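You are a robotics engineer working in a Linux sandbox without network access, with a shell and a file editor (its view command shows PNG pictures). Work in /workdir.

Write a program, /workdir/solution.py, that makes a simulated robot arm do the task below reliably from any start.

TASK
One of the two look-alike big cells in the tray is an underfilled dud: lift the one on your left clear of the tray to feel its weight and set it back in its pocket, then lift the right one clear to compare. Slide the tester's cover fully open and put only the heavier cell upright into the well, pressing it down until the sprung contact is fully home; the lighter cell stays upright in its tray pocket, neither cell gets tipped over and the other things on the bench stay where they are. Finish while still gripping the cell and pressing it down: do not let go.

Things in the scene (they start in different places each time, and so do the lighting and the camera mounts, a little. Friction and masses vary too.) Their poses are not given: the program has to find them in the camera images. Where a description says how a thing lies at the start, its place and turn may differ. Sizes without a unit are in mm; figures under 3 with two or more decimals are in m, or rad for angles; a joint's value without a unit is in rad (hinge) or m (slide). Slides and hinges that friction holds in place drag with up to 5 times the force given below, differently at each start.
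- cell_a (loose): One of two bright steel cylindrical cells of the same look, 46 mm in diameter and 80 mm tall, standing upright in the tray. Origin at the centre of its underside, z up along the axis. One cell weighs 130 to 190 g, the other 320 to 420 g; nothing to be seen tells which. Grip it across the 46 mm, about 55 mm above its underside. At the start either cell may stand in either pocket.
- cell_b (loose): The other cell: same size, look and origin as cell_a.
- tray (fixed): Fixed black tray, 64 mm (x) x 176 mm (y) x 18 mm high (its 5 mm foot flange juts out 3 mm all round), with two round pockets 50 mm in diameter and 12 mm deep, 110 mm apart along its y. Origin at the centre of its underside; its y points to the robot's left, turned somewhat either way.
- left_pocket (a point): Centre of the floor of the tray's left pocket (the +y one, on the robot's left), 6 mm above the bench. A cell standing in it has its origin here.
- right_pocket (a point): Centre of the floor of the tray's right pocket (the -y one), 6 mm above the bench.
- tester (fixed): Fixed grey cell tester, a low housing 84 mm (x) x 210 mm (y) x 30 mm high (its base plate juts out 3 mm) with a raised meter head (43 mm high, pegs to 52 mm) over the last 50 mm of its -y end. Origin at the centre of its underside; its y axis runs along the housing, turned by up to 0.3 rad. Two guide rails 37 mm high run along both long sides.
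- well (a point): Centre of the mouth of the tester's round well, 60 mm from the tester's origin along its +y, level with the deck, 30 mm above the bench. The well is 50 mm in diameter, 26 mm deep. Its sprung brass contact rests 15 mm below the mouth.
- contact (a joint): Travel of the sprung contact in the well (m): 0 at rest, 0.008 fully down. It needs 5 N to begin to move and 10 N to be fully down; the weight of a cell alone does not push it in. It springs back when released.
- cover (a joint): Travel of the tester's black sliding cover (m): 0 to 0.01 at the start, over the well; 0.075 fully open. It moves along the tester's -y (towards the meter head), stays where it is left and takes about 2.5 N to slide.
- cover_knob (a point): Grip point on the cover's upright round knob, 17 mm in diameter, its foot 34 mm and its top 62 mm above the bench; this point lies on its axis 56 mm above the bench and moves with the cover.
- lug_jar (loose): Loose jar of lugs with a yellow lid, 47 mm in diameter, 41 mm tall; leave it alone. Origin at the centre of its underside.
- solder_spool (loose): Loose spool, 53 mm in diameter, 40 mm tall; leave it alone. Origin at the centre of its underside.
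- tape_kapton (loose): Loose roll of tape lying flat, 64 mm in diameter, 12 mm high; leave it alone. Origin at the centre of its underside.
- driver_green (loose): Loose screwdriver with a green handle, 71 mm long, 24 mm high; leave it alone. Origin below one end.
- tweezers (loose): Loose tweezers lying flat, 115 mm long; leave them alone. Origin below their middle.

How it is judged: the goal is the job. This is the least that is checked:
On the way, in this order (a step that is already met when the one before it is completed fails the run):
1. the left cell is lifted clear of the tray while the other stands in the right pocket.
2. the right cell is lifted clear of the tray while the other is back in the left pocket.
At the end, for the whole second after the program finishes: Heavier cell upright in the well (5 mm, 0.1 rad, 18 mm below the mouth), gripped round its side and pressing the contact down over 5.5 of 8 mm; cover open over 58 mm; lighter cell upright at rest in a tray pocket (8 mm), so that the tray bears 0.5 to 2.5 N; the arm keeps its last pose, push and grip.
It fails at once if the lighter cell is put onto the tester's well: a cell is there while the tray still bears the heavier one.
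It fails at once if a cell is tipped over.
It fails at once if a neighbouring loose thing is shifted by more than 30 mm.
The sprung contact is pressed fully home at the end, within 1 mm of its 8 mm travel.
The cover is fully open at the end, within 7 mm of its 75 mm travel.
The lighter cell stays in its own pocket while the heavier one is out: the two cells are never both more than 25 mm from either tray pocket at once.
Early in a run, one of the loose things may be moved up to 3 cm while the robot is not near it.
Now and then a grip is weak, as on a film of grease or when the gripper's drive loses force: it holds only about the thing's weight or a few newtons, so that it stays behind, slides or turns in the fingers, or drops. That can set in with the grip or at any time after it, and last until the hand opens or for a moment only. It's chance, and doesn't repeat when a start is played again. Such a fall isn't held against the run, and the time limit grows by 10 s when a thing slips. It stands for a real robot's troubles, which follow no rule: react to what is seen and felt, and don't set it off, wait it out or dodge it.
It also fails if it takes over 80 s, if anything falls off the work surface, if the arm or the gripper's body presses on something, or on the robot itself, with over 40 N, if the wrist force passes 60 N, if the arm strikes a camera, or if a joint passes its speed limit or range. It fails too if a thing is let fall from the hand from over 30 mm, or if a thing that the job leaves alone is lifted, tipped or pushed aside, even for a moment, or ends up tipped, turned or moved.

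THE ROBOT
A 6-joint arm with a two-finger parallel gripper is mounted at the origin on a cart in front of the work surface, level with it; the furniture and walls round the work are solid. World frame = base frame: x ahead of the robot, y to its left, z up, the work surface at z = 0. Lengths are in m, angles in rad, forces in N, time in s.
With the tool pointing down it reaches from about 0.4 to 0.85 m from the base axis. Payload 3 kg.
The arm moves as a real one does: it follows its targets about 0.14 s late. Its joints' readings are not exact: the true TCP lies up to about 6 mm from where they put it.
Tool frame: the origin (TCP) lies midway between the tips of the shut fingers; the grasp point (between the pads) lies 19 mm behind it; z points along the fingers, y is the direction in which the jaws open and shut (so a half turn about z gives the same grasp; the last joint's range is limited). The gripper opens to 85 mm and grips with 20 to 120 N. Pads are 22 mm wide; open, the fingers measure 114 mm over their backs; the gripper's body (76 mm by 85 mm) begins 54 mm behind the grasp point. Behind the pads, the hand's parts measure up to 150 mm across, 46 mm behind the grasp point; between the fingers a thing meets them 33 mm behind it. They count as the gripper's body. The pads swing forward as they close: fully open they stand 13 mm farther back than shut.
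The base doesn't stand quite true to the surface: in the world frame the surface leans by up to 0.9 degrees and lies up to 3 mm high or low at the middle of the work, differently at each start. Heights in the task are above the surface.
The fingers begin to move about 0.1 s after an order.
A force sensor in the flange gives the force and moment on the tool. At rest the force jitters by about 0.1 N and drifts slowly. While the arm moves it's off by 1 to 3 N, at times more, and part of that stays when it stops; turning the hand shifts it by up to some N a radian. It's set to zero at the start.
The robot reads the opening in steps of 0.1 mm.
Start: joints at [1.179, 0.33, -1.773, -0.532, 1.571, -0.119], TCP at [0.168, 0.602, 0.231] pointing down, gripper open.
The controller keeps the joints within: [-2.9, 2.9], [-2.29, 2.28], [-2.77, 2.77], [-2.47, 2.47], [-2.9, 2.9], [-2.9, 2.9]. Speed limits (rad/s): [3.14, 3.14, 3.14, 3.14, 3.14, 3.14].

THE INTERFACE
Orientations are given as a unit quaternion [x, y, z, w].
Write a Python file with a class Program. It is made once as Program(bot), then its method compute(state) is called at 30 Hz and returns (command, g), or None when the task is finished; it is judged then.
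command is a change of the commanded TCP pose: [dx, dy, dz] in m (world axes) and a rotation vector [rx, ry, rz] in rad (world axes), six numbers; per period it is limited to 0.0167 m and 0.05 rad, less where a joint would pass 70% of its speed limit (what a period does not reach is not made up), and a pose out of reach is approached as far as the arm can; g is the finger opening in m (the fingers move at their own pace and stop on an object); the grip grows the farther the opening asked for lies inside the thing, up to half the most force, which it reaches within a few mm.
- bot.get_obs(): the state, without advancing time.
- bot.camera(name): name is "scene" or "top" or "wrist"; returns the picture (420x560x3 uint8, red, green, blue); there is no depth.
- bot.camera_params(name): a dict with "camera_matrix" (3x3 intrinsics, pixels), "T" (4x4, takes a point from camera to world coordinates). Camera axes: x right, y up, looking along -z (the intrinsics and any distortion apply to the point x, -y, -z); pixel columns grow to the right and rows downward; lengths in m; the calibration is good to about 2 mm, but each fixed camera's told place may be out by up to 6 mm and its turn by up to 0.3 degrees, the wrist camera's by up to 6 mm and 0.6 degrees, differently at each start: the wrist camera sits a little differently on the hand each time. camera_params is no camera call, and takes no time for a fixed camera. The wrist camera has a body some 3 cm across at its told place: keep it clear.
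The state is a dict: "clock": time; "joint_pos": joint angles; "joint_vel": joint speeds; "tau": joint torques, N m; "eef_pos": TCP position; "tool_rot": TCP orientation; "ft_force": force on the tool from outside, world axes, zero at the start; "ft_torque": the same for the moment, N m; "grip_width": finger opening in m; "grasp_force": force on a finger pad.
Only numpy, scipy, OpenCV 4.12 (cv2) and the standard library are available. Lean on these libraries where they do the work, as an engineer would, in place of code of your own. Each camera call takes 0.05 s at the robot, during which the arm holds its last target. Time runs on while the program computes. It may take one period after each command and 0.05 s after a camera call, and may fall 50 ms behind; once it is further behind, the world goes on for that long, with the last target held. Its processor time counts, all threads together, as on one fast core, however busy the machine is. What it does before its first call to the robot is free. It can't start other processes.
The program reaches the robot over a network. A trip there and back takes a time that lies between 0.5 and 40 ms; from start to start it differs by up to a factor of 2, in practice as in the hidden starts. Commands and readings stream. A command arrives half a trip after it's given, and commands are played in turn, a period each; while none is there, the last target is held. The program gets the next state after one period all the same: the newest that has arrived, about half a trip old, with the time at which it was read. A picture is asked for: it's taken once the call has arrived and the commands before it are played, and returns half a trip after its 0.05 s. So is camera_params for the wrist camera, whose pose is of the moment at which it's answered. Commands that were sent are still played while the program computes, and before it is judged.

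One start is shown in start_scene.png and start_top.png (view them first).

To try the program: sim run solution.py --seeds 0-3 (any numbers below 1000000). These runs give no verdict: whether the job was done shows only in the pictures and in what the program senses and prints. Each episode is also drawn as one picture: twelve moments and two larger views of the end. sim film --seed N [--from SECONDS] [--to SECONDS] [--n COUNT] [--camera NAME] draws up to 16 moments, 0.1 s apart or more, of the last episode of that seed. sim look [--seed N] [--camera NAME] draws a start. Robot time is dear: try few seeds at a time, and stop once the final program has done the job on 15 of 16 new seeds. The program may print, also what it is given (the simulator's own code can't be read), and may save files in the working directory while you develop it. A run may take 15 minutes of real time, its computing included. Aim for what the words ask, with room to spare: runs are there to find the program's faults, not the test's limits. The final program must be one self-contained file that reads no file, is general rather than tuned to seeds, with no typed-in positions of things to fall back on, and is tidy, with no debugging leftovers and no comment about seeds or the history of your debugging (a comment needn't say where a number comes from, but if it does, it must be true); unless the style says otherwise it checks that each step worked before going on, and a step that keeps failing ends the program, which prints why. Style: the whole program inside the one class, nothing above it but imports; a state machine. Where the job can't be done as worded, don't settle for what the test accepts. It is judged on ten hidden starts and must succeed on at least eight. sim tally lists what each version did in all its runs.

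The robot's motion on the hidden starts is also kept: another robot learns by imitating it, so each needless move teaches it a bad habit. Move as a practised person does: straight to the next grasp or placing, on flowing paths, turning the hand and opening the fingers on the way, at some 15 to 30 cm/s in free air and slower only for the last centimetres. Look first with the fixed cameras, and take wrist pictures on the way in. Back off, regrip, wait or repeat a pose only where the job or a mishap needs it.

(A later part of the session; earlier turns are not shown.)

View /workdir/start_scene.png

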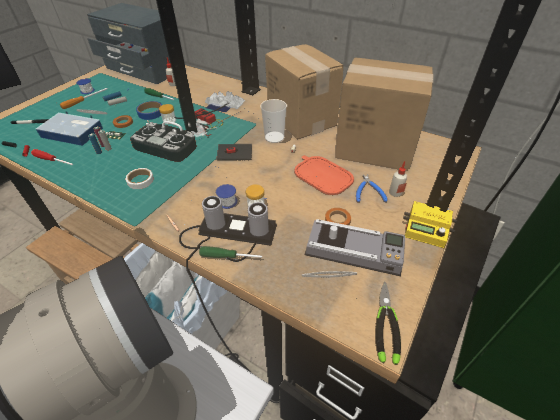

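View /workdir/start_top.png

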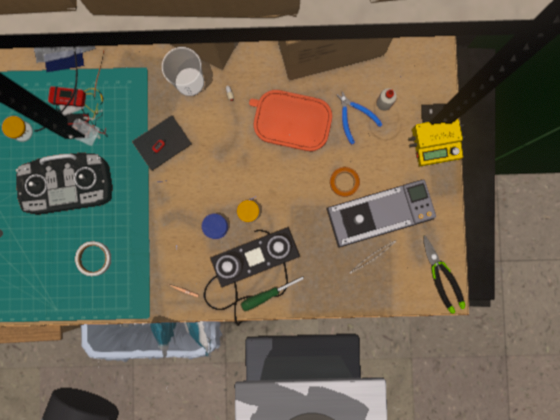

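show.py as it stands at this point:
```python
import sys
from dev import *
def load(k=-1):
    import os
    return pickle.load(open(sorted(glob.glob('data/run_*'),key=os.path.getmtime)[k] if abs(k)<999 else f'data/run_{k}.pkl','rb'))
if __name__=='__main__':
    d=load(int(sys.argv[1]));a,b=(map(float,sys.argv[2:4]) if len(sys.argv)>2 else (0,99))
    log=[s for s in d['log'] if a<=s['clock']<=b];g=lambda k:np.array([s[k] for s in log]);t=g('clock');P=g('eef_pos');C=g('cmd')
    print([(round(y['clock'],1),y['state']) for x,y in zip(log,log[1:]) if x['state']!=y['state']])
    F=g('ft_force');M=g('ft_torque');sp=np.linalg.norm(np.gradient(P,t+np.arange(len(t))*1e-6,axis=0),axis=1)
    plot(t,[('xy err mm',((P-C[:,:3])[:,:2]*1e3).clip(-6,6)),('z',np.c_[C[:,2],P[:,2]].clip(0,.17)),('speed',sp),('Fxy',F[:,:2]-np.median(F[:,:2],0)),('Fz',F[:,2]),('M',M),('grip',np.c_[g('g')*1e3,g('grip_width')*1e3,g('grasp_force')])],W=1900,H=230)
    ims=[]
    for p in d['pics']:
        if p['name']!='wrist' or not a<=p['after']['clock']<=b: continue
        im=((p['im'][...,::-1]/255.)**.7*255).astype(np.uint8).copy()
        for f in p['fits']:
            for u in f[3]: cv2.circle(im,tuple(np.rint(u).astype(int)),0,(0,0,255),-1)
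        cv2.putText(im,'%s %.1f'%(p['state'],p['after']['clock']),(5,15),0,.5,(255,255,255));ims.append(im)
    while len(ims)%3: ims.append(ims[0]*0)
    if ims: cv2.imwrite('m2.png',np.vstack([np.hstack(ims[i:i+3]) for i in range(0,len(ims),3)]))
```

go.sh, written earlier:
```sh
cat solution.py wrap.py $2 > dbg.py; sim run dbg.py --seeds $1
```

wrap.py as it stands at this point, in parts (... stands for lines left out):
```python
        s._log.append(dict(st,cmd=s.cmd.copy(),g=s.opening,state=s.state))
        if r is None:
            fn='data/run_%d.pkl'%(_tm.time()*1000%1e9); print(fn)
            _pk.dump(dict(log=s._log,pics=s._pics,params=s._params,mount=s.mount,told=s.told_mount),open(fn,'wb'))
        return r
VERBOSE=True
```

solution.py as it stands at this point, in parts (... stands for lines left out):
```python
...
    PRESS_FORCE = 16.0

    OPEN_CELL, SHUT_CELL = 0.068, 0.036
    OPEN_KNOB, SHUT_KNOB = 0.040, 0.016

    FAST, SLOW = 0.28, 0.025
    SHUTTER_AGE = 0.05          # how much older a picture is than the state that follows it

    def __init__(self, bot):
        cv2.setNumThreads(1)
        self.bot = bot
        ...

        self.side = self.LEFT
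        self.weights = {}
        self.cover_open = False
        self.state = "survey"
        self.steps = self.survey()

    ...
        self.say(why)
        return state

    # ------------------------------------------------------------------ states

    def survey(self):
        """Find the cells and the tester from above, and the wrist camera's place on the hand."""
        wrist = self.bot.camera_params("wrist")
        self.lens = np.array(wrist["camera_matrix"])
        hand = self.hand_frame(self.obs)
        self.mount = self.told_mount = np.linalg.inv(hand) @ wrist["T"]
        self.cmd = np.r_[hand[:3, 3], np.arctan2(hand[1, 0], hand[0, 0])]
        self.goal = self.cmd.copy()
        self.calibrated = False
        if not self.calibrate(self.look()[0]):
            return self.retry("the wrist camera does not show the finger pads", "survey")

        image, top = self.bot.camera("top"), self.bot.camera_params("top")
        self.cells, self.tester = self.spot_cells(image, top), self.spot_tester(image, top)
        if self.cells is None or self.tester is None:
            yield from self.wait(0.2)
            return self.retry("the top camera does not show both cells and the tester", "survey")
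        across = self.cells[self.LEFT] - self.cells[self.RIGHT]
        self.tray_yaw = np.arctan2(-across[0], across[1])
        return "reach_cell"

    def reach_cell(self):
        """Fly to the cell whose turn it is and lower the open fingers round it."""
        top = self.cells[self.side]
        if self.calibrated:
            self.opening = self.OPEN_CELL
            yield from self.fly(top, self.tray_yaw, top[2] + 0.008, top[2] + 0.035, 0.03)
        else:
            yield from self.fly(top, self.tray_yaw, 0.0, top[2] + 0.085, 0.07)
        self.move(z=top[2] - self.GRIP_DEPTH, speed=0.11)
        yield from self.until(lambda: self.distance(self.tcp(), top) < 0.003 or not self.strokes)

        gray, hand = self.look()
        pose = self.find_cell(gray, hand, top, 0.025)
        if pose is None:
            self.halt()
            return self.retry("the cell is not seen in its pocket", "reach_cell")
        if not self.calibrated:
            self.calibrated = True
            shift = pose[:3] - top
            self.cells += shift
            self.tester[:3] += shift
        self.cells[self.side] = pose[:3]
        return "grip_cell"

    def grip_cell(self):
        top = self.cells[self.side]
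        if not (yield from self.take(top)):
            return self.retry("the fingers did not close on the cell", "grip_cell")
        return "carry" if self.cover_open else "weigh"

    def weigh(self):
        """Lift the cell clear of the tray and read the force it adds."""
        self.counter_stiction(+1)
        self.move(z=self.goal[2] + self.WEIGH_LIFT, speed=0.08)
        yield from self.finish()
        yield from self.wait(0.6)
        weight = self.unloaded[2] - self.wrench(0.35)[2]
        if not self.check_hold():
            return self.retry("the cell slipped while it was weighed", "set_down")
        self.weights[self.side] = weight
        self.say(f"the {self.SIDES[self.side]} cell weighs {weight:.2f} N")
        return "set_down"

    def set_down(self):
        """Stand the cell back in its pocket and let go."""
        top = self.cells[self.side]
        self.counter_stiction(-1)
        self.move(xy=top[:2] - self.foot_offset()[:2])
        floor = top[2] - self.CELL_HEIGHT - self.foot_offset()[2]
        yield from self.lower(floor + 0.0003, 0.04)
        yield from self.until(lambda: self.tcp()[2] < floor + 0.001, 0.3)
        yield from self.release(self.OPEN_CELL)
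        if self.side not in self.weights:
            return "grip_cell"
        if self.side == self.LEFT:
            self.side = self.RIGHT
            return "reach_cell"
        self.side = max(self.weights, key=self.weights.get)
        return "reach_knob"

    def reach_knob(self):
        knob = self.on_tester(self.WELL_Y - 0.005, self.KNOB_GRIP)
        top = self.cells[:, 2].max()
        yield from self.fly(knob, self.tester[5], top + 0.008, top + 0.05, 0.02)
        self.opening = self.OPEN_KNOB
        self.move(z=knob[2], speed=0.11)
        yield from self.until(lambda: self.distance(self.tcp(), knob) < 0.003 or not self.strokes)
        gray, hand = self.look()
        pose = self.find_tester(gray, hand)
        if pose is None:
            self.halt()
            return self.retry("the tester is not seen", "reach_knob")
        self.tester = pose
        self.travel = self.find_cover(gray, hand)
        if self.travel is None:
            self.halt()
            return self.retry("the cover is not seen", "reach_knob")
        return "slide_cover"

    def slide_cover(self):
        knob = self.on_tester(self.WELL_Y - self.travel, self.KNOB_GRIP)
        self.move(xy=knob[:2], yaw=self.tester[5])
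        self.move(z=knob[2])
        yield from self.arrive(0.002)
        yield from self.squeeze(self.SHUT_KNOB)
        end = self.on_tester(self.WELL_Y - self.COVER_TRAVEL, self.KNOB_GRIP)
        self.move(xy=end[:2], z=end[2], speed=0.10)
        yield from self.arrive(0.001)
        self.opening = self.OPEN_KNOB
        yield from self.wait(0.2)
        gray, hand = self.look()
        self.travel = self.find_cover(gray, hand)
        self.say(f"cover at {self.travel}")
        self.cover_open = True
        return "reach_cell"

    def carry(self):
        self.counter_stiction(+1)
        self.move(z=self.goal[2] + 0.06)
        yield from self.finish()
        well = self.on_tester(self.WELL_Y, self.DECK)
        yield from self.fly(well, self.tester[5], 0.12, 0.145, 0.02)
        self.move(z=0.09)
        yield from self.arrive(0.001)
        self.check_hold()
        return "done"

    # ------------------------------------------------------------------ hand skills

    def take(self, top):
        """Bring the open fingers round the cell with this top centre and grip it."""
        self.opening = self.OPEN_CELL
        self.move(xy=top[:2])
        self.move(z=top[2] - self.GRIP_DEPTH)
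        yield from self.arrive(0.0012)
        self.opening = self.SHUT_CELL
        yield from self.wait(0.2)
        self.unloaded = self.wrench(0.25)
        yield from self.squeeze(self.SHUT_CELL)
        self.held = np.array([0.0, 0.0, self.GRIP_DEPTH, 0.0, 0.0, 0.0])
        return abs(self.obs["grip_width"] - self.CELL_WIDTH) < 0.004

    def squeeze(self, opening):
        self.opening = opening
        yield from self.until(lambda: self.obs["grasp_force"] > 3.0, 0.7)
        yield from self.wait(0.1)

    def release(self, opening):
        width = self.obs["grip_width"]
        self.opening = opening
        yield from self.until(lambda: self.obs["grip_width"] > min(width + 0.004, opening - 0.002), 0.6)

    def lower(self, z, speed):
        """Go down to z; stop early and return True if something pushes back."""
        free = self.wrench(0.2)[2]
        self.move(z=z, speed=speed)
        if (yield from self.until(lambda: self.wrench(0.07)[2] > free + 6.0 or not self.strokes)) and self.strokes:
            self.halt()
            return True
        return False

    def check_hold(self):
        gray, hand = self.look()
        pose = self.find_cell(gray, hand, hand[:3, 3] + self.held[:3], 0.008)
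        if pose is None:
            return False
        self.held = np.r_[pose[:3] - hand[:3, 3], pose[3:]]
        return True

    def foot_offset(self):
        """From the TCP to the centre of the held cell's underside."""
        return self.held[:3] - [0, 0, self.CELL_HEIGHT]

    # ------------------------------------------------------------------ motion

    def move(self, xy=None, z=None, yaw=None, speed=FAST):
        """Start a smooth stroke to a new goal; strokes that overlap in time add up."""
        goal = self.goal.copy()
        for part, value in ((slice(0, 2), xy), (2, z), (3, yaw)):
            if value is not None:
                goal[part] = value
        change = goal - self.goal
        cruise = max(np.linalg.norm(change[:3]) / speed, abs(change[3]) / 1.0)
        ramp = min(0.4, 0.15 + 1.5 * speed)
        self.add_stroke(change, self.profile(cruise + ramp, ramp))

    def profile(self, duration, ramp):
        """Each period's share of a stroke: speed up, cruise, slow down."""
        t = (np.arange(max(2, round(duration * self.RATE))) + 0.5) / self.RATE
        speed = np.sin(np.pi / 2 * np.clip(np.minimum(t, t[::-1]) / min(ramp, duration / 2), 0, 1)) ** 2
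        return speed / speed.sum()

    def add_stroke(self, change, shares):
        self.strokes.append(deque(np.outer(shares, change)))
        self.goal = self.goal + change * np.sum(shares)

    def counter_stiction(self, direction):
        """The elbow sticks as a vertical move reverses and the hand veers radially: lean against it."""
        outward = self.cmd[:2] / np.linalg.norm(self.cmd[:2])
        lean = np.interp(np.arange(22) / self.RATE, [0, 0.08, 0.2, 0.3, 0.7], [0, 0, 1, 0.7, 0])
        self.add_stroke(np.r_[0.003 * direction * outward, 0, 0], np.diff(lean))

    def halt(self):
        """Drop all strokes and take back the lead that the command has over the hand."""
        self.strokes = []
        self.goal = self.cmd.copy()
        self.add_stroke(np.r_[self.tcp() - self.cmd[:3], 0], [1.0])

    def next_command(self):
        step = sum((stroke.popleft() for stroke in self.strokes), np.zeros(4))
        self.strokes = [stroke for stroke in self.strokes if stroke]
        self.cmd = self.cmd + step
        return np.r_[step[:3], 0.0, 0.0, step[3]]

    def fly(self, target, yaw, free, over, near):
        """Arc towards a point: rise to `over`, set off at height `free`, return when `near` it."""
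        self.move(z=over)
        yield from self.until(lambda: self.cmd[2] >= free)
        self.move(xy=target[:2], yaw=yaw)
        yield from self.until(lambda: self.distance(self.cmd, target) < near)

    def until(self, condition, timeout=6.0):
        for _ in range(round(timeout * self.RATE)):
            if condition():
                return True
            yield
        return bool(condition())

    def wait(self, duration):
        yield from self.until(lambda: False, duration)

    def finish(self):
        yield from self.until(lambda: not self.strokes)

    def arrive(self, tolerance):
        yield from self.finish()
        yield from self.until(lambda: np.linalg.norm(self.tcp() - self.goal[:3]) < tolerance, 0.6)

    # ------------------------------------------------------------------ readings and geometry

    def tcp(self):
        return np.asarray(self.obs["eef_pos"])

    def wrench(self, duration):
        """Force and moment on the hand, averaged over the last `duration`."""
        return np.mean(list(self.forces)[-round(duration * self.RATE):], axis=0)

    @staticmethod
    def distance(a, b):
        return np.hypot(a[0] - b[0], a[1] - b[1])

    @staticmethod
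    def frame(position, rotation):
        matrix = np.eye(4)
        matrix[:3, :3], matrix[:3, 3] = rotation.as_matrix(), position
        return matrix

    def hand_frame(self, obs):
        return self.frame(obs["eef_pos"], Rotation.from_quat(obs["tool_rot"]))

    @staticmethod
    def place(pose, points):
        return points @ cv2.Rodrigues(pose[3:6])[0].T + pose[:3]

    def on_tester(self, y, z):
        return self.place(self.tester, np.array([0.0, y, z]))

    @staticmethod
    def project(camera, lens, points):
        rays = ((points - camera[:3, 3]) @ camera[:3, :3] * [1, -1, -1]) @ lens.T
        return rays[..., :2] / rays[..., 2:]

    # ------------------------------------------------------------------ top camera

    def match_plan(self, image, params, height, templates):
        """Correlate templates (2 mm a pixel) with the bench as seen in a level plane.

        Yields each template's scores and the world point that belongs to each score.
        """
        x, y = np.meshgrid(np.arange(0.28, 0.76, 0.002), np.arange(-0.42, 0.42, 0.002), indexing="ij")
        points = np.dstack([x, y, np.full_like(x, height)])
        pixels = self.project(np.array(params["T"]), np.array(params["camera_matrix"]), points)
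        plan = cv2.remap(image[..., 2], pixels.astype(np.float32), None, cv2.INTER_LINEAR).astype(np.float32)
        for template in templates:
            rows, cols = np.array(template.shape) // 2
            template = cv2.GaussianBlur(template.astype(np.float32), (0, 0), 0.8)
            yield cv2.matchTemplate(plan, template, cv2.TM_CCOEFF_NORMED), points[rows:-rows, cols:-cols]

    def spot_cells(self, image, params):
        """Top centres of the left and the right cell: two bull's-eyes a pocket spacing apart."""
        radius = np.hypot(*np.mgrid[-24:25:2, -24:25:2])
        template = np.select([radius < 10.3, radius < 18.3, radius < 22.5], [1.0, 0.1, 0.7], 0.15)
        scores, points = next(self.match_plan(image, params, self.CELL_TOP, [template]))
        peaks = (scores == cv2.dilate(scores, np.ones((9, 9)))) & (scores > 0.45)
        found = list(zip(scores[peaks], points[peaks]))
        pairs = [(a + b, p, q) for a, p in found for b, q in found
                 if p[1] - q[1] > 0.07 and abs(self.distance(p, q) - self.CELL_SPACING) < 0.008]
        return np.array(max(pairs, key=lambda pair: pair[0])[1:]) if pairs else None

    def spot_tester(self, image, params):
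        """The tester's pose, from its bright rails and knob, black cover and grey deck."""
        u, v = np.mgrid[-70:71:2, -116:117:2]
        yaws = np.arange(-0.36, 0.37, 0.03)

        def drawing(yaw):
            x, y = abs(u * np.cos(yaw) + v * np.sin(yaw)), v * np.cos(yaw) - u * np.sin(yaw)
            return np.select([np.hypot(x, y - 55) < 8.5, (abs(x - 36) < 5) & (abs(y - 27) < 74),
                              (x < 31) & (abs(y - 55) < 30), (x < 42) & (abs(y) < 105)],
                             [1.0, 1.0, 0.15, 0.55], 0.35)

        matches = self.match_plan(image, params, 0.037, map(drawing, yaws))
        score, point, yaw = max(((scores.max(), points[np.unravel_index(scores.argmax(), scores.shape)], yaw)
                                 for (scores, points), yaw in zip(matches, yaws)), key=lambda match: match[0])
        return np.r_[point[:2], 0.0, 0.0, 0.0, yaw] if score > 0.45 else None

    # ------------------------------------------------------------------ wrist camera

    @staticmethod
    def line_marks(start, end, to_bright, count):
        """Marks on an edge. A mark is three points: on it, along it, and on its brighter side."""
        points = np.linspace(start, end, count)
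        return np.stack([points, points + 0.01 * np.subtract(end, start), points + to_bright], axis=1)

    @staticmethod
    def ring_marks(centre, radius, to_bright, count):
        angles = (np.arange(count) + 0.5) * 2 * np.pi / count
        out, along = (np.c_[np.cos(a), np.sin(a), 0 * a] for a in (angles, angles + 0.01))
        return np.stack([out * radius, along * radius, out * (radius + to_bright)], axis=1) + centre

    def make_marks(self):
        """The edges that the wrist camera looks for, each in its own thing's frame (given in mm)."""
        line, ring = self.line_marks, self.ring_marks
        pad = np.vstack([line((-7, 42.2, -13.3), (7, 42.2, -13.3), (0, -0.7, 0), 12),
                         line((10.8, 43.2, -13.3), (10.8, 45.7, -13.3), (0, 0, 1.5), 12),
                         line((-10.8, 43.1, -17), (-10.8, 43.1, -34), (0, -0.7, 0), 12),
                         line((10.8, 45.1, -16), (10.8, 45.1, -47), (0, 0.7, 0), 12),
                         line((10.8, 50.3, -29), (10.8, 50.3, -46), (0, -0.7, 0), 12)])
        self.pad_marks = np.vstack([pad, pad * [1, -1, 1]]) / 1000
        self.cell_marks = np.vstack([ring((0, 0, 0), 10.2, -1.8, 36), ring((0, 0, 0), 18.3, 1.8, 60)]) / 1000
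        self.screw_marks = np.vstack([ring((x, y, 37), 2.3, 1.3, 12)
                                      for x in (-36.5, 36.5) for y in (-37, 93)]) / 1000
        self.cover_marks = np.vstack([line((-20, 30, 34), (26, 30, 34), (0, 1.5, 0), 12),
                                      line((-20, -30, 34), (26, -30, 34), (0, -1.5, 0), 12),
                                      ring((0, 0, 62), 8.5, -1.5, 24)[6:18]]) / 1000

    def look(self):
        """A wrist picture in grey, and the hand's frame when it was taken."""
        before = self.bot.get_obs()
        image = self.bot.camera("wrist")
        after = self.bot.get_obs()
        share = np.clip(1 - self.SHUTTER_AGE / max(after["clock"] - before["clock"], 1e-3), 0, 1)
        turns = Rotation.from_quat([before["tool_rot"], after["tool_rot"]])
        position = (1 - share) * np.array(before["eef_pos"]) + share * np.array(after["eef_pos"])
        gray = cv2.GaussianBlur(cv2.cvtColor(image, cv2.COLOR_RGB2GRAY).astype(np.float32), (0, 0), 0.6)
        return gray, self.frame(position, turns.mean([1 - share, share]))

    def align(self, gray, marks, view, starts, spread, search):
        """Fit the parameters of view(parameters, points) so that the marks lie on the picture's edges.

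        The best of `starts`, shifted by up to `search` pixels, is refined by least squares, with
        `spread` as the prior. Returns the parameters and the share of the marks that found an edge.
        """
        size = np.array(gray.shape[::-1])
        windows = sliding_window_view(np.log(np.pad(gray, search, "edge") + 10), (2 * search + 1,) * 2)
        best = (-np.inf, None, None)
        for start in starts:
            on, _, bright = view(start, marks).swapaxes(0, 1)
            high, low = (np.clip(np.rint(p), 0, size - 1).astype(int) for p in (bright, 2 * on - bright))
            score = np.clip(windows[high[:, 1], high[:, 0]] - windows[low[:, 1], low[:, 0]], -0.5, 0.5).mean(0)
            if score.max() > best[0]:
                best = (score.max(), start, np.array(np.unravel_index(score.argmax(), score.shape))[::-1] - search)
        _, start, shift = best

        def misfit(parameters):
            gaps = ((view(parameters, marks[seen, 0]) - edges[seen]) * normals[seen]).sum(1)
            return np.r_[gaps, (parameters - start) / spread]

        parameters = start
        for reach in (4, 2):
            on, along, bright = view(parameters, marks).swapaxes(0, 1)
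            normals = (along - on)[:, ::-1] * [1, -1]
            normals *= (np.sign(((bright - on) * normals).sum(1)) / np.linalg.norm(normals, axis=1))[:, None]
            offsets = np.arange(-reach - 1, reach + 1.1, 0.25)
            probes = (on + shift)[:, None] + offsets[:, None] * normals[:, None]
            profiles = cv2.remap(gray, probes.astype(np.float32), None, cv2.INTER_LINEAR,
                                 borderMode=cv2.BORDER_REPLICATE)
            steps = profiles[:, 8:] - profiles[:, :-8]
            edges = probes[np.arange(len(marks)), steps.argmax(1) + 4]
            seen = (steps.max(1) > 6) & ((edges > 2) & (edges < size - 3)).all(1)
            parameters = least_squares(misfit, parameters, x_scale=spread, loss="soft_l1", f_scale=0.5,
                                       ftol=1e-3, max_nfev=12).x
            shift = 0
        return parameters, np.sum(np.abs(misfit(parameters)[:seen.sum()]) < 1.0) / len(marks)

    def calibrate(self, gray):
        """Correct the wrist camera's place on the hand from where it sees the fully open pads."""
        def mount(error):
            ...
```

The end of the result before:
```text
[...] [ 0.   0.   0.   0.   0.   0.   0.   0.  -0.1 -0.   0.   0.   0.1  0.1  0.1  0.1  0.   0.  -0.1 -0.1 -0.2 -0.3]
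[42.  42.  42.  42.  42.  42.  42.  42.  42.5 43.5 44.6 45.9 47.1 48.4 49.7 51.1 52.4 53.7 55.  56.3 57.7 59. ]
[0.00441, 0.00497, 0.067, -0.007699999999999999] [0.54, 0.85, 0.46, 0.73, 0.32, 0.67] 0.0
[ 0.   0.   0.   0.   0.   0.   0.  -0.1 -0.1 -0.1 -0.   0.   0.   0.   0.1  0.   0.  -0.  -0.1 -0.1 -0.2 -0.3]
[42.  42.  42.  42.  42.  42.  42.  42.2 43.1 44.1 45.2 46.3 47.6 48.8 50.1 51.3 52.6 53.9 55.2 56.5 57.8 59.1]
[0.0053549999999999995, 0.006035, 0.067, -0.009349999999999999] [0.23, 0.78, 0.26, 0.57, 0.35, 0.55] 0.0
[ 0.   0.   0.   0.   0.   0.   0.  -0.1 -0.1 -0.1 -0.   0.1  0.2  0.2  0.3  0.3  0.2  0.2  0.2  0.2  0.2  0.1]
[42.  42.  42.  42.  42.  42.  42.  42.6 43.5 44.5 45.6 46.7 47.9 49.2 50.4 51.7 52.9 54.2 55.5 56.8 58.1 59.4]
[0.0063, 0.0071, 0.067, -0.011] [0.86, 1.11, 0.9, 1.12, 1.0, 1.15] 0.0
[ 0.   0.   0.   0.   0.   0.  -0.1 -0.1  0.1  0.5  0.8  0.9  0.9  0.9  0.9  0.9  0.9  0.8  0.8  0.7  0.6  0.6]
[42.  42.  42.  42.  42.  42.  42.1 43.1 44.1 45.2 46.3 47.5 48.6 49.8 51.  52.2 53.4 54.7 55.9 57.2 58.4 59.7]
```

```bash
cd /workdir; python3 - <<'E'
s=open('solution.py').read()
a=s.index('    # ------------------------------------------------------------------ states')
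b=s.index('    # ------------------------------------------------------------------ readings and geometry')
new='''    # ------------------------------------------------------------------ states

    def survey(self):
        """Find the wrist camera's place on the hand, and the cells and the tester from above."""
        wrist = self.bot.camera_params("wrist")
        hand = self.hand_frame(self.obs)
        self.lens = np.array(wrist["camera_matrix"])
        self.cmd = np.r_[hand[:3, 3], 0.0, 0.0, np.arctan2(hand[1, 0], hand[0, 0])]
        self.goal = self.cmd.copy()
        self.mount = self.find_mount(self.look()[0], np.linalg.inv(hand) @ wrist["T"])
        image, top = self.bot.camera("top"), self.bot.camera_params("top")
        self.cells, self.tester = self.spot_cells(image, top), self.spot_tester(image, top)
        if self.mount is None or self.cells is None or self.tester is None:
            yield from self.wait(0.2)
            return self.retry("the finger pads, the cells or the tester are not seen", "survey")
        across = self.cells[self.LEFT] - self.cells[self.RIGHT]
        self.tray_yaw = np.arctan2(-across[0], across[1])
        return "reach_cell"

    def reach_cell(self):
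        """Fly to the cell whose turn it is and locate it closely on the way down."""
        top = self.cells[self.side].copy()
        if self.seen_close:
            self.opening = self.OPEN_CELL
            yield from self.fly(top, self.tray_yaw, top[2] + 0.006, top[2] + 0.035, 0.03)
        else:
            yield from self.fly(top, self.tray_yaw, 0.0, top[2] + 0.075, 0.07)
        yield from self.swoop(top[2] - self.GRIP_DEPTH)
        pose = self.find_cell(*self.look(), top, 0.025)
        if pose is None:
            self.halt()
            return self.retry("the cell is not seen in its pocket", "reach_cell")
        if not self.seen_close:
            # The top camera's error is much the same for everything on the bench.
            self.cells += pose[:3] - top
            self.tester[:3] += pose[:3] - top
            self.seen_close = True
        self.cells[self.side] = pose[:3]
        return "grip_cell"

    def grip_cell(self):
        top = yield from self.take(self.cells[self.side])
        if top is None:
            yield from self.release(self.OPEN_CELL)
            return self.retry("the fingers did not get the cell", "reach_cell")
        self.cells[self.side, 2] = top[2]
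        return "carry" if self.cover_open else "weigh"

    def weigh(self):
        """Lift the cell clear of the tray and read the force that it adds."""
        yield from self.lift_out(self.goal[2] + self.WEIGH_LIFT)
        yield from self.finish()
        yield from self.wait(0.65)
        weight = self.unloaded[2] - self.wrench(0.5)[2]
        if self.slip(*self.look(), airborne=True) > 0.008:
            return self.retry("the cell slipped while it was weighed", "set_down")
        self.weights[self.side] = weight
        self.say(f"the {self.SIDES[self.side]} cell weighs {weight:.2f} N")
        return "set_down"

    def set_down(self):
        """Stand the cell back in its pocket and let go."""
        top = self.cells[self.side]
        floor = top - [0, 0, self.CELL_HEIGHT]
        if self.holding() and self.foot_height() > floor[2] + 0.002:
            goal = floor - self.foot_offset()
            self.counter_stiction(-1)
            self.move(xy=goal[:2])
            if (yield from self.lower(goal[2], 0.04)):
                if self.slip(*self.look()) < np.inf and self.foot_height() > floor[2] + 0.005:
                    top[:2] += yield from self.leave_rim()
                    return self.retry("the cell caught on the pocket's rim", "set_down")
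            else:
                yield from self.arrive(0.0012)
        yield from self.release(self.OPEN_CELL)
        pose = self.find_cell(*self.look(), top, 0.01)
        if pose is None or abs(pose[2] - top[2]) > 0.006:
            return self.fail("the cell does not stand in its pocket")
        self.cells[self.side] = pose[:3]
        return "choose"

    def choose(self):
        """Decide what comes after a cell has been set down."""
        yield from ()
        if self.cover_open or self.side not in self.weights:
            return "grip_cell"
        if self.side == self.LEFT:
            self.side = self.RIGHT
            return "reach_cell"
        if abs(self.weights[self.LEFT] - self.weights[self.RIGHT]) < 0.6:
            self.side, self.weights = self.LEFT, {}
            return self.retry("the weights are too close to tell apart", "reach_cell")
        self.side = max(self.weights, key=self.weights.get)
        self.say(f"the {self.SIDES[self.side]} cell is the heavier")
        return "reach_knob"

    def reach_knob(self):
        """Fly to the cover's knob and locate the tester closely on the way down."""
        knob = self.on_tester(self.WELL_Y - self.travel, self.KNOB_GRIP)
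        cell_top = self.cells[self.RIGHT, 2]
        yield from self.fly(knob, self.tester[5], cell_top + 0.006, cell_top + 0.05, 0.025)
        self.opening = self.OPEN_KNOB
        yield from self.swoop(knob[2])
        gray, hand = self.look()
        pose = self.find_tester(gray, hand, rough=True)
        travel = None if pose is None else self.find_cover(gray, hand, pose)
        if travel is None:
            self.halt()
            return self.retry("the tester or its cover is not seen", "reach_knob")
        self.tester, self.travel = pose, travel
        return "slide_cover"

    def slide_cover(self):
        """Close the fingers on the knob, lightly so that nothing binds, and draw it to its stop."""
        knob = self.on_tester(self.WELL_Y - self.travel, self.KNOB_GRIP)
        end = self.on_tester(self.WELL_Y - self.COVER_TRAVEL, self.KNOB_GRIP)
        along = self.on_tester(0.0, 0.0) - self.on_tester(1.0, 0.0)
        self.move(xy=knob[:2], z=knob[2], yaw=self.tester[5])
        yield from self.finish()
        self.opening = self.SHUT_KNOB
        yield from self.until(lambda: self.obs["grip_width"] < self.SHUT_KNOB + 0.003, 0.6)

        free = self.wrench(0.2)[:3]
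        self.move(xy=end[:2], z=end[2], speed=0.12)
        yield from self.until(lambda: self.distance(self.cmd, end) < 0.004)
        # The arm gives under the cover's drag, so the command has to go on past the stop.
        self.move(xy=(end + 0.01 * along)[:2], speed=self.SLOW)
        yield from self.until(lambda: (self.tcp() - end) @ along > -0.001 or not self.strokes
                              or (free - self.wrench(0.07)[:3]) @ along > 22.0)
        self.halt()
        yield from self.release(self.OPEN_KNOB)

        travel = self.find_cover(*self.look(), self.tester)
        self.travel = self.travel if travel is None else travel
        if self.travel < self.COVER_TRAVEL - 0.004:
            return self.retry("the cover is not fully open", "reach_knob")
        self.say(f"the cover is open by {self.travel * 1000:.1f} mm")
        self.cover_open = True
        return "reach_cell"

    def carry(self):
        """Lift the heavier cell and fly it over the well; the left one passes over the right one."""
        floor = self.cells[self.side, 2] - self.CELL_HEIGHT
        well = self.on_tester(self.WELL_Y, self.DECK)
        start = self.goal[2]
        rise, free = (0.105, 0.075) if self.side == self.LEFT else (0.065, 0.040)
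        yield from self.lift_out(start + rise)
        yield from self.until(lambda: self.cmd[2] > start + 0.036)
        if self.slip(*self.look(), airborne=True) > 0.004:
            self.halt()
            yield from self.wait(0.3)
            self.slip(*self.look())
            return self.retry("the cell slipped as it was lifted", "set_down")
        goal = well - self.foot_offset(self.tester[5])
        yield from self.fly(goal, self.tester[5], start + free, start + rise, 0.03)
        return "insert"

    def insert(self):
        """Lower the cell into the well, aiming by a picture that shows them both."""
        mouth = self.on_tester(self.WELL_Y, self.DECK)
        yield from self.swoop(mouth[2] + 0.012 - self.foot_offset()[2])
        gray, hand = self.look()
        if self.slip(gray, hand) == np.inf:
            self.halt()
            return "find_lost_cell"
        pose = self.find_tester(gray, hand, rough=False)
        self.tester = self.tester if pose is None else pose
        mouth = self.on_tester(self.WELL_Y, self.DECK)
        goal = mouth - self.foot_offset()
        self.move(xy=goal[:2], z=goal[2] + 0.012)
        yield from self.until(lambda: self.cmd[2] < self.goal[2] + 0.004)
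        self.hanging = self.wrench(0.4)
        return "enter_well"

    def enter_well(self):
        mouth = self.on_tester(self.WELL_Y, self.DECK)
        goal = mouth - self.foot_offset()
        self.move(z=goal[2] - self.CONTACT_DEPTH - self.CONTACT_TRAVEL + 0.002, speed=self.SLOW)
        yield from self.until(lambda: self.push() > 6.0 or self.foot_height() < mouth[2] - 0.010 or not self.strokes)
        if self.foot_height() < mouth[2] - 0.010:
            return "press"
        self.halt()
        if self.slip(*self.look()) == np.inf:
            return "find_lost_cell"
        if self.foot_height() < mouth[2] - 0.010:
            return self.retry("the cell slid through the fingers into the well", "regrip")
        self.tester[:2] += yield from self.leave_rim()
        return self.retry("the cell caught on the well's rim", "enter_well")

    def press(self):
        """Push the contact down until its stop is felt, and settle at the pressing force."""
        home = self.on_tester(self.WELL_Y, self.DECK - self.CONTACT_DEPTH - self.CONTACT_TRAVEL)[2]
        steady = 0
        for _ in range(4 * self.RATE):
            lack = self.PRESS_FORCE - self.push()
            if lack < 4.0:
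                self.strokes, self.goal = [], self.cmd.copy()
            if not self.strokes:
                speed = np.clip(0.0012 * lack, -0.01, 0.01)
                self.add_stroke(np.array([0, 0, -speed / self.RATE, 0, 0, 0]), [1.0])
            steady = steady + 1 if abs(lack) < 2.5 else 0
            if steady > 0.3 * self.RATE or self.foot_height() < home - 0.005:
                break
            yield
        slipped = abs(self.slip(*self.look())) > 0.004
        gap = self.foot_height() - home
        if slipped or not steady or abs(gap) > 0.004:
            return self.retry("the contact is not pressed home", "regrip")
        self.say(f"pressing with {self.push():.1f} N, the cell seen {gap * 1000:+.1f} mm from fully home")
        return "done"

    def regrip(self):
        """Let the cell stand on the contact and take a fresh grip."""
        rest = self.on_tester(self.WELL_Y, self.DECK - self.CONTACT_DEPTH)
        self.halt()
        if self.holding() and self.foot_height() < rest[2]:
            self.move(z=rest[2] - self.foot_offset()[2], speed=self.SLOW)
            yield from self.arrive(0.0015)
        yield from self.release(self.OPEN_CELL)
        pose = self.find_cell(*self.look(), rest + [0, 0, self.CELL_HEIGHT], 0.01)
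        if pose is None:
            return "find_lost_cell"
        if (yield from self.take(pose[:3])) is None:
            return self.retry("the fingers did not get the cell", "regrip")
        self.hanging = self.unloaded - [0, 0, self.weights[self.side], 0, 0, 0]
        return "press"

    def find_lost_cell(self):
        yield from self.wait(0.5)
        self.look()
        return self.fail("the cell is lost")

    # ------------------------------------------------------------------ handling a cell

    def take(self, top):
        """Bring the open fingers round the cell and grip it; returns its top's centre, or None."""
        self.opening = self.OPEN_CELL
        self.move(xy=top[:2], z=top[2] - self.GRIP_DEPTH, speed=0.11)
        yield from self.arrive(0.003)
        self.opening = self.SHUT_CELL
        yield from self.wait(0.2)
        self.unloaded = self.wrench(0.8)
        yield from self.until(lambda: self.obs["grasp_force"] > 3.0, 0.4)
        yield from self.wait(0.07)
        gray, hand = self.look()
        pose = self.find_cell(gray, hand, top, 0.008)
        if pose is None or not self.holding():
            return None
        self.held = hand[:3, :3].T @ (pose[:3] - hand[:3, 3])
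        self.cell_axis = np.array([0.0, 0.0, 1.0])
        return pose[:3]

    def release(self, opening):
        width = self.obs["grip_width"]
        self.opening = opening
        yield from self.until(lambda: self.obs["grip_width"] > min(width + 0.003, opening - 0.002), 0.6)

    def lift_out(self, z):
        """Start rising to z, slowly while the cell is still in its pocket."""
        self.counter_stiction(+1)
        self.move(z=self.goal[2] + 0.014, speed=0.04)
        yield from self.wait(0.3)
        self.move(z=z, speed=min(0.2, 3.5 * (z - self.goal[2])))

    def lower(self, z, speed):
        """Go down to z; stop early and return True if something pushes back."""
        self.hanging = self.wrench(0.2)
        self.move(z=z, speed=speed)
        yield from self.until(lambda: self.push() > 7.0 or not self.strokes)
        blocked = bool(self.strokes)
        if blocked:
            self.halt()
        return blocked

    def leave_rim(self):
        """Rise off a rim and step away from the point of contact; returns the step."""
        yield from self.wait(0.1)
        load = self.wrench(0.1) - self.hanging
        moment = load[3:] - np.cross(self.foot_offset() - [0, 0, self.SENSOR_HEIGHT], load[:3])
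        away = np.array([moment[1], -moment[0]])
        step = 0.002 * away / max(np.linalg.norm(away), 1e-6)
        self.move(z=self.goal[2] + 0.008, speed=0.04)
        yield from self.wait(0.25)
        self.move(xy=self.goal[:2] + step)
        yield from self.arrive(0.001)
        return step

    def holding(self):
        return abs(self.obs["grip_width"] - self.CELL_WIDTH) < 0.004

    def slip(self, gray, hand, airborne=False):
        """How far the cell has slid down the fingers since it was last seen; infinite if it is gone."""
        expected = hand[:3, :3] @ self.held + hand[:3, 3]
        for drops in ([0.0], np.arange(-0.012, 0.046, 0.006)):
            pose = self.find_cell(gray, hand, expected, 0.005, drops, airborne)
            if pose is not None and self.holding():
                before, self.held = self.held, hand[:3, :3].T @ (pose[:3] - hand[:3, 3])
                if airborne:
                    self.cell_axis = hand[:3, :3].T @ -cv2.Rodrigues(pose[3:])[0][:, 2]
                return self.held[2] - before[2]
        return np.inf

    def foot_offset(self, yaw=None):
        """From the TCP to the centre of the held cell's underside, with the hand upright at this yaw."""
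        hand = Rotation.from_euler("xz", [np.pi, self.goal[5] if yaw is None else yaw])
        return hand.apply(self.held + self.CELL_HEIGHT * self.cell_axis)

    def foot_height(self):
        return self.tcp()[2] - self.held[2] - self.CELL_HEIGHT

    def push(self):
        """The force with which something bears on the held cell from below."""
        return self.wrench(0.07)[2] - self.hanging[2]

    # ------------------------------------------------------------------ motion

    def move(self, xy=None, z=None, yaw=None, speed=FAST):
        """Start a smooth stroke to a new goal; strokes that overlap in time add up."""
        goal = self.goal.copy()
        for part, value in ((slice(0, 2), xy), (2, z), (5, yaw)):
            if value is not None:
                goal[part] = value
        change = goal - self.goal
        if np.abs(change).max() < 1e-6:
            return
        ramp = min(0.4, 0.15 + 1.5 * speed)
        duration = ramp + max(np.linalg.norm(change[:3]) / speed, abs(change[5]) / self.TURN_SPEED)
        t = (np.arange(round(duration * self.RATE)) + 0.5) / self.RATE
        pace = np.sin(np.pi / 2 * np.clip(np.minimum(t, t[::-1]) / min(ramp, duration / 2), 0, 1)) ** 2
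        self.add_stroke(change, pace / pace.sum())

    def add_stroke(self, change, shares):
        self.strokes.append(deque(np.outer(shares, change)))
        self.goal = self.goal + change * np.sum(shares)

    def counter_stiction(self, direction):
        """Cancel the radial veer of a vertical move that reverses the joints against their friction.

        A brief lead in the command breaks shoulder, elbow and wrist loose together.
        """
        outward = self.cmd[:2] / np.linalg.norm(self.cmd[:2])
        lead = np.r_[0.0047 * outward, 0.0053, 0.008 * outward[1], -0.008 * outward[0], 0.0]
        shape = np.r_[0.0, 0.5, np.exp(-np.arange(20) / (0.22 * self.RATE)) * 1.05 - 0.05, 0.0]
        self.add_stroke(direction * lead, np.diff(shape))

    def halt(self):
        """Drop all strokes and take back the lead that the command has over the hand."""
        self.strokes, self.goal = [], self.cmd.copy()
        self.add_stroke(np.r_[self.tcp() - self.cmd[:3], -self.cmd[3:5], 0.0], [1.0])

    def next_command(self):
        step = sum((stroke.popleft() for stroke in self.strokes), np.zeros(6))
        self.strokes = [stroke for stroke in self.strokes if stroke]
        # What exceeds one period's limits is left over for the next.
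        excess = max(np.linalg.norm(step[:3]) / 0.016, np.linalg.norm(step[3:]) / 0.048)
        if excess > 1:
            self.strokes.append(deque([step - step / excess]))
            step = step / excess
        self.cmd = self.cmd + step
        return step

    def fly(self, target, yaw, free, over, near):
        """Arc towards a point: rise to `over`, set off at height `free`, return when `near` it."""
        self.move(z=over)
        yield from self.until(lambda: self.cmd[2] >= free)
        self.move(xy=target[:2], yaw=yaw)
        yield from self.until(lambda: self.distance(self.cmd, target) < near)

    def swoop(self, z):
        """Bend the flight down towards z; return once the hand moves straight down."""
        self.move(z=z, speed=0.12)
        yield from self.until(lambda: self.distance(self.cmd, self.goal) < 0.0005)
        yield from self.wait(0.17)

    def until(self, condition, timeout=6.0):
        for _ in range(round(timeout * self.RATE)):
            if condition():
                return True
            yield
        return bool(condition())

    def wait(self, duration):
        yield from self.until(lambda: False, duration)

    def finish(self):
        yield from self.until(lambda: not self.strokes)

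    def arrive(self, tolerance):
        yield from self.finish()
        yield from self.until(lambda: np.linalg.norm(self.tcp() - self.goal[:3]) < tolerance, 0.5)

'''
s=s[:a]+new+s[b:]
s=s.replace("0.040, 0.016","0.040, 0.017").replace("    FAST, SLOW = 0.28, 0.025\n","    FAST, SLOW = 0.28, 0.025\n    TURN_SPEED = 1.0\n    SENSOR_HEIGHT = -0.17       # force sensor above the TCP\n")
s=s.replace("        self.cover_open = False\n","        self.seen_close = False\n        self.travel = 0.005\n        self.cover_open = False\n")
s=s.replace("ring((0, 0, 0), 10.2, -1.8, 36), ring((0, 0, 0), 18.3, 1.8, 60)]) / 1000","ring((0, 0, 0.5), 10.3, -1.8, 36), ring((0, 0, 0), 19.0, 1.6, 60)]) / 1000\n        self.foot_marks = ring((0, 0, -80), 22.5, -1.5, 72)[np.r_[-10:10]] / 1000")
s=s.replace("2.3, 1.3, 12","2.2, 1.3, 12").replace("(-37, 93)","(-39.5, 92.5)")
s=s.replace("(-20, 30, 34), (26, 30, 34)","(-10, 31, 34), (26, 31, 34)").replace("(-20, -30, 34), (26, -30, 34)","(-10, -31, 34), (26, -31, 34)")
a=s.index('    def calibrate(')
s=s[:a]+'''    def find_mount(self, gray, told):
        """The wrist camera's frame on the hand, corrected by where it sees the open pads, or None."""
        def mount(error):
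            return self.frame(told[:3, 3] + error[:3], Rotation.from_rotvec(error[3:]) * Rotation.from_matrix(told[:3, :3]))

        error, share = self.align(gray, self.pad_marks, lambda e, points: self.project(mount(e), self.lens, points),
                                  [np.zeros(6)], np.repeat([0.005, 0.0025], 3), 40)
        return mount(error) if share > 0.55 else None

    def viewer(self, hand):
        camera = hand @ self.mount
        return lambda pose, points: self.project(camera, self.lens, self.place(pose, points))

    def find_cell(self, gray, hand, top, doubt, drops=(-0.006, 0.006), airborne=False):
        """Pose of the top of the cell within `doubt` of `top`, tried at several heights, or None.

        Of an airborne cell the lower edge on the camera's side is seen too, which gives its tilt.
        """
        marks = self.cell_marks
        if airborne:
            marks = np.vstack([marks, self.place(np.r_[np.zeros(5), self.cmd[5]], self.foot_marks)])
        search = round(doubt * self.lens[0, 0] / np.linalg.norm((hand @ self.mount)[:3, 3] - top))
        starts = [np.r_[top - [0, 0, drop], 0, 0, 0] for drop in drops]
        pose, share = self.align(gray, marks, self.viewer(hand), starts,
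                                 np.array([0.05, 0.05, 0.05, 0.002, 0.002, 1e-4]), min(search, 50))
        return pose if share > 0.45 else None

    def find_tester(self, gray, hand, rough):
        """The tester's pose from the four screws in its rails, or None."""
        tries = (-1, 0, 1) if rough else (0,)
        starts = [self.tester + [0, 0, 0.004 * up, 0, 0, 0.02 * turn] for up in tries for turn in tries]
        pose, share = self.align(gray, self.screw_marks, self.viewer(hand), starts,
                                 np.array([0.05, 0.05, 0.02, 0.004, 0.004, 0.05]), 25 if rough else 8)
        return pose if share > 0.55 else None

    def find_cover(self, gray, hand, tester):
        """The cover's travel from its two ends and its knob, or None."""
        view = self.viewer(hand)
        travel, share = self.align(gray, self.cover_marks,
                                   lambda t, points: view(tester, points + [0, self.WELL_Y - t[0], 0]),
                                   np.arange(-0.002, 0.079, 0.001)[:, None], np.array([0.01]), 0)
        return travel[0] if share > 0.25 else None
'''
s=s.replace("SENSOR_HEIGHT = -0.17","SENSOR_HEIGHT = 0.17")
open('solution.py','w').write(s)
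E
sed -i 's/,told=s.told_mount//' wrap.py
python3 - <<'E'
from show import *
d=load(221611289)
for s in d['log']:
    if 16.9<s['clock']<17 or 22.05<s['clock']<22.15: print(s['ft_force'],s['ft_torque'])
E
bash go.sh 0; python3 show.py -1
```

View /workdir/m.png

View /workdir/m2.png

```text
[13.7533 12.9351 -5.4889] [ 2.2923 -3.714  -0.0288]
[13.6419 12.7231 -4.9287] [ 2.302  -3.7318 -0.029 ]
[13.3409 12.6534 -5.2117] [ 2.3024 -3.7395 -0.0333]
[ 0.6813 -3.406  -7.6127] [-0.8546 -1.7853 -0.0328]
[ 4.7541 -1.7106 -8.6596] [-0.6328 -2.7666 -0.0351]
seed 0: ran (48.67 s, 0.06 s of it while the program computed)
  peaks (forces smoothed over 0.04 s; joint_speed as a share of its limit): {'wrist_N': 25.24, 'joint_speed': 0.33}
  printed:
       fit 0.0 ['pad_marks'] [4.7, -3.3, 2.9, -13.4, 0.3, 2.5] 0.84 50ms
       fit 2.4 ['cell_marks'] [443.0, 205.3, 83.1, -0.0, 0.2, -0.0] 1.0 32ms
       fit 3.8 ['cell_marks'] [443.2, 205.7, 83.5, 0.0, 0.0, -0.0] 0.73 18ms
       fit 5.4 [] [442.9, 205.6, 123.3, -3.2, 13.8, 0.0] 0.76 10ms
      5.4 s weigh: the left cell weighs 2.44 N
       fit 6.9 ['cell_marks'] [444.4, 205.1, 84.3, -0.1, 0.6, -0.0] 0.71 20ms
       fit 8.2 ['cell_marks'] [464.3, 98.6, 83.3, -0.0, 0.3, -0.0] 0.99 13ms
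       fit 9.3 ['cell_marks'] [464.9, 98.7, 83.6, -0.1, 0.6, -0.0] 0.71 15ms
       fit 10.9 [] [464.1, 98.6, 122.5, -2.5, 14.3, 0.0] 0.77 11ms
     10.9 s weigh: the right cell weighs 3.71 N
       fit 12.4 ['cell_marks'] [465.6, 98.5, 83.5, -0.1, 0.6, 0.0] 0.72 15ms
     12.4 s choose: the right cell is the heavier
       fit 14.1 ['screw_marks'] [500.3, -135.6, -2.9, -2.0, 0.3, 277.6] 0.79 12ms
       fit 14.1 ['cover_marks'] [8.4] 0.67 15ms
       fit 16.5 ['cover_marks'] [74.0] 0.31 15ms
     16.5 s slide_cover: the cover is open by 74.0 mm
       fit 18.4 ['cell_marks'] [465.2, 98.1, 82.2, -0.0, 0.2, 0.0] 1.0 23ms
       fit 19.5 ['cell_marks'] [465.6, 97.9, 82.8, -0.2, 0.3, -0.0] 0.73 11ms
       fit 20.2 [] [464.8, 98.5, 104.7, -3.8, 15.5, 0.0] 0.76 10ms
       fit 21.4 ['cell_marks'] [484.8, -72.4, 136.2, -0.3, 0.5, -0.0] 0.69 6ms
       fit 21.4 ['screw_marks'] [500.1, -135.7, -3.0, -2.5, 1.2, 278.2] 0.75 4ms
       fit 24.3 ['cell_marks'] [484.6, -77.5, 82.7, -0.5, 0.2, 0.0] 0.65 7ms
     24.3 s press: the contact is not pressed home
       fit 25.1 ['cell_marks'] [484.8, -77.9, 89.6, -0.1, 0.4, -0.0] 0.66 8ms
       fit 25.9 ['cell_marks'] [484.7, -77.4, 90.3, -0.1, 0.4, 0.0] 0.71 10ms
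       fit 30.0 ['cell_marks'] [484.8, -77.2, 83.4, -0.2, 0.6, -0.0] 0.7 3ms
     30.0 s press: the contact is not pressed home
       fit 30.8 ['cell_marks'] [484.8, -77.4, 91.0, 0.0, 0.6, -0.0] 0.73 15ms
       fit 31.6 ['cell_marks'] [484.7, -77.3, 90.6, -0.1, 0.6, -0.0] 0.75 8ms
       fit 35.6 ['cell_marks'] [484.6, -77.4, 83.3, -0.1, 0.6, 0.0] 0.75 7ms
     35.6 s press: the contact is not pressed home
       fit 36.5 ['cell_marks'] [484.3, -77.5, 91.0, -0.1, 0.9, 0.0] 0.75 15ms
       fit 37.3 ['cell_marks'] [484.2, -77.6, 90.2, -0.2, 0.5, 0.0] 0.75 15ms
       fit 41.3 ['cell_marks'] [484.2, -77.7, 83.4, -0.3, 0.6, 0.0] 0.75 7ms
     41.3 s press: the contact is not pressed home
       fit 42.3 ['cell_marks'] [483.4, -77.7, 91.1, -0.0, 0.7, -0.0] 0.75 15ms
       fit 43.2 ['cell_marks'] [483.2, -77.2, 90.4, -0.2, 0.8, 0.0] 0.75 15ms
       fit 47.2 ['cell_marks'] [483.2, -77.2, 83.3, -0.2, 0.6, 0.0] 0.75 7ms
     47.2 s press: giving up: the contact is not pressed home
    data/run_222013110.pkl
seed 0 drawn, picture: /workdir/pics/film_7_0.png
1 run
[(2.4, 'grip_cell'), (3.8, 'weigh'), (5.4, 'set_down'), (6.9, 'reach_cell'), (8.2, 'grip_cell'), (9.3, 'weigh'), (10.9, 'set_down'), (12.4, 'reach_knob'), (14.1, 'slide_cover'), (16.5, 'reach_cell'), (18.4, 'grip_cell'), (19.5, 'carry'), (21.0, 'insert'), (21.5, 'enter_well'), (22.6, 'press'), (24.3, 'regrip'), (25.9, 'press'), (30.0, 'regrip'), (31.6, 'press'), (35.6, 'regrip'), (37.3, 'press'), (41.3, 'regrip'), (43.2, 'press'), (47.2, 'failed')]
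```

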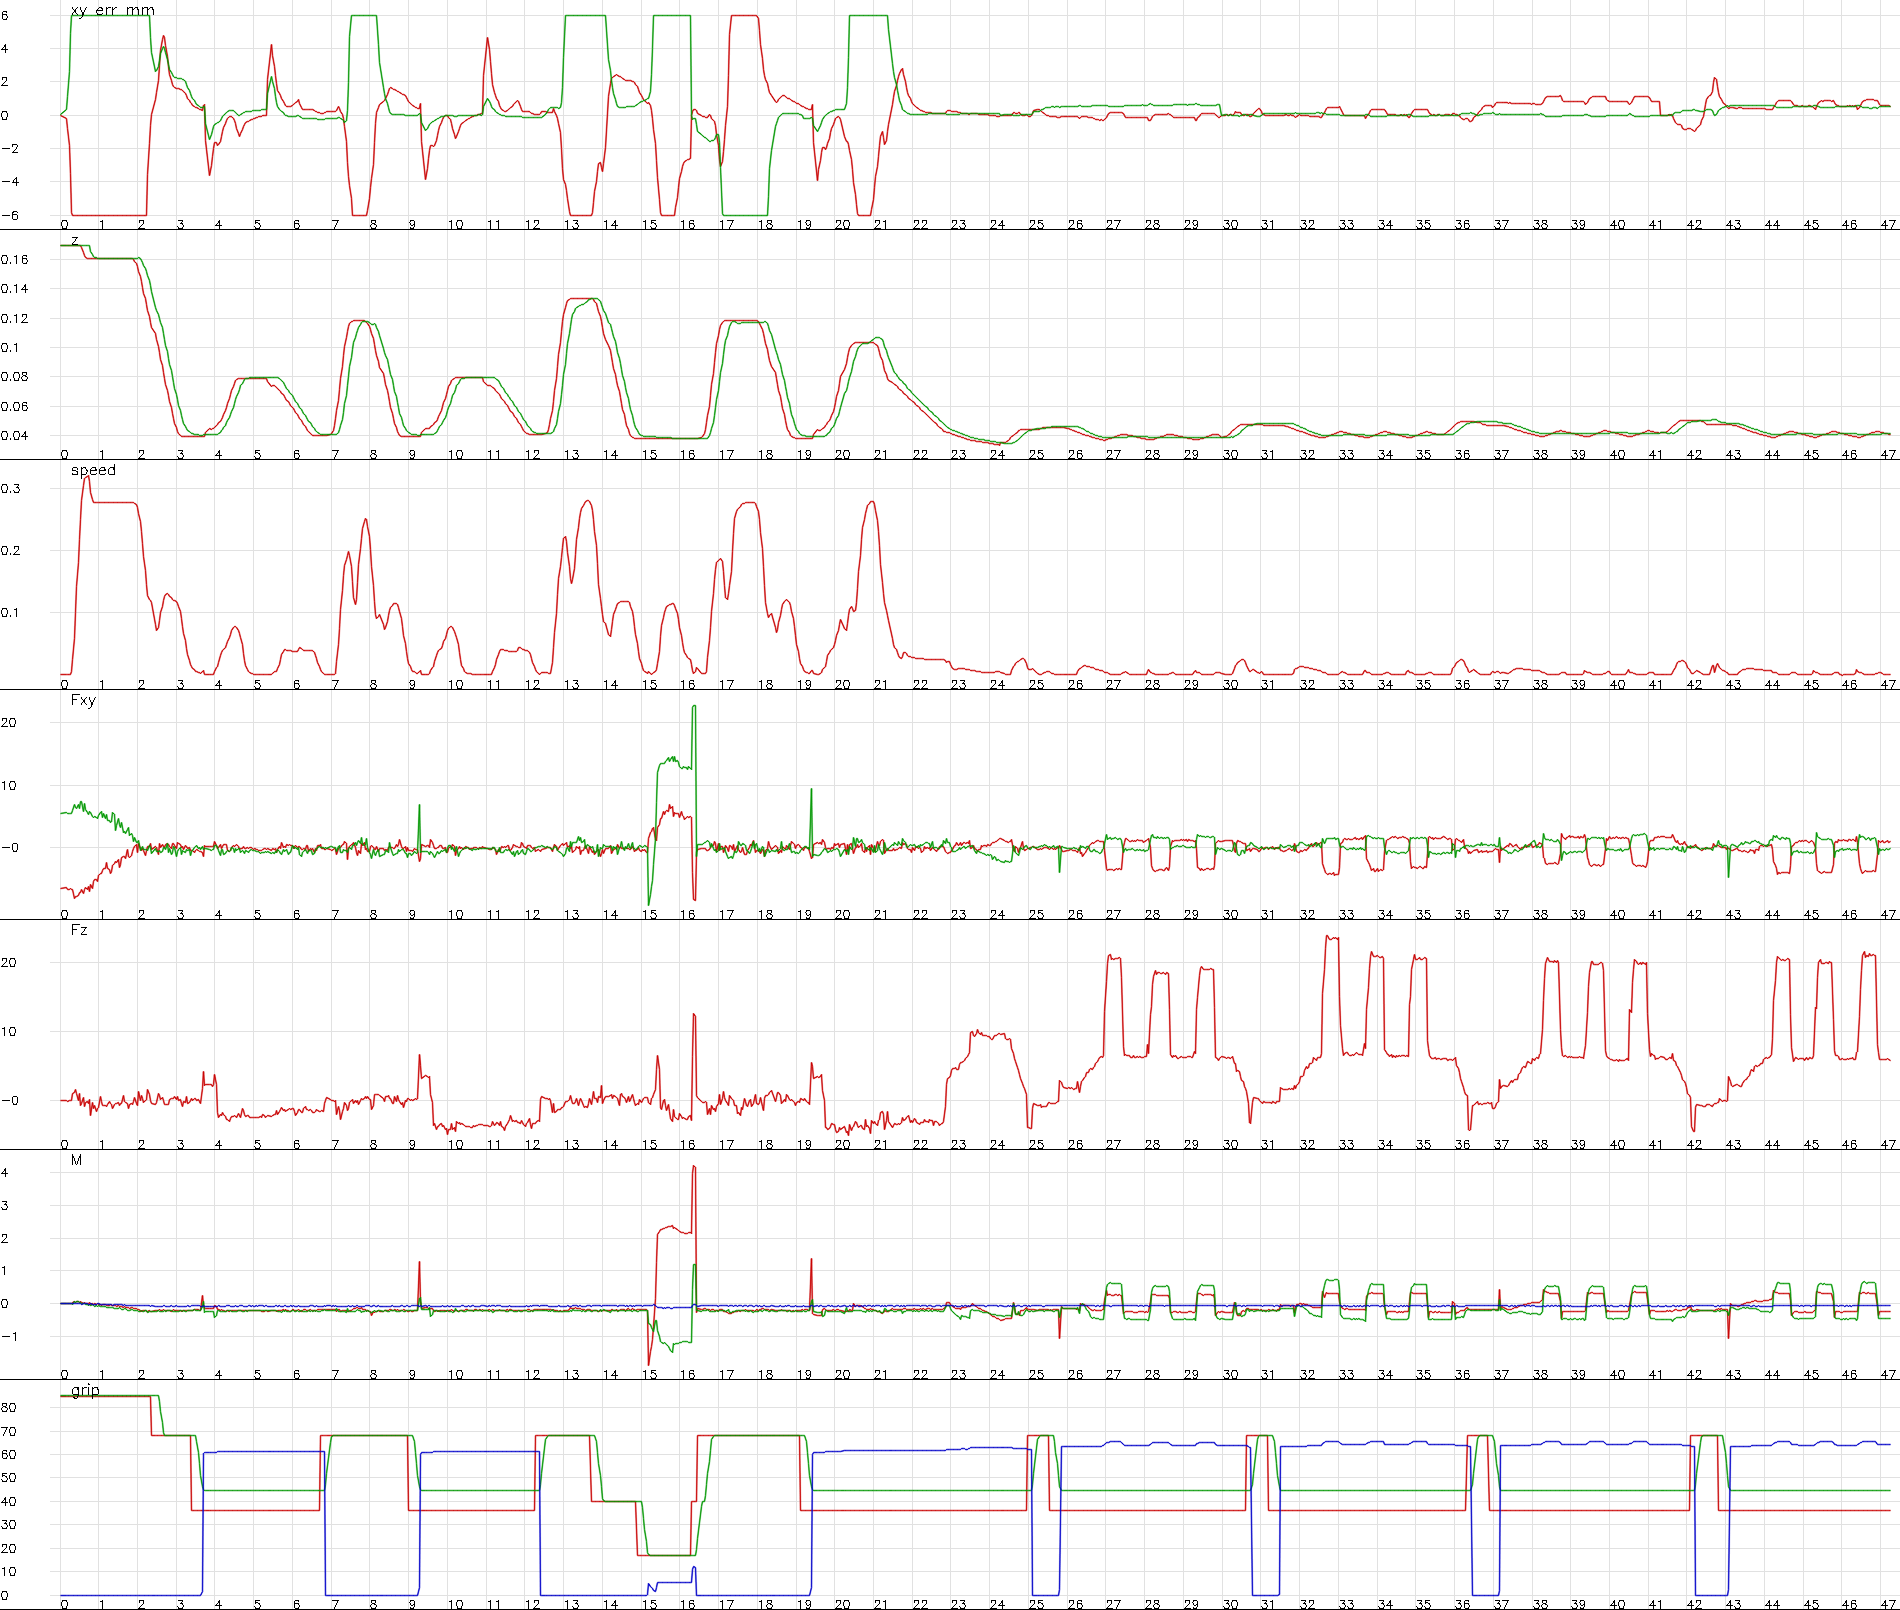

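```text
read_image /workdir/m2.png failed: ret.returncode=1, ret.stderr=b'convert: the picture is 1680x4200 pixels; each side may be at most 4096\n'
```

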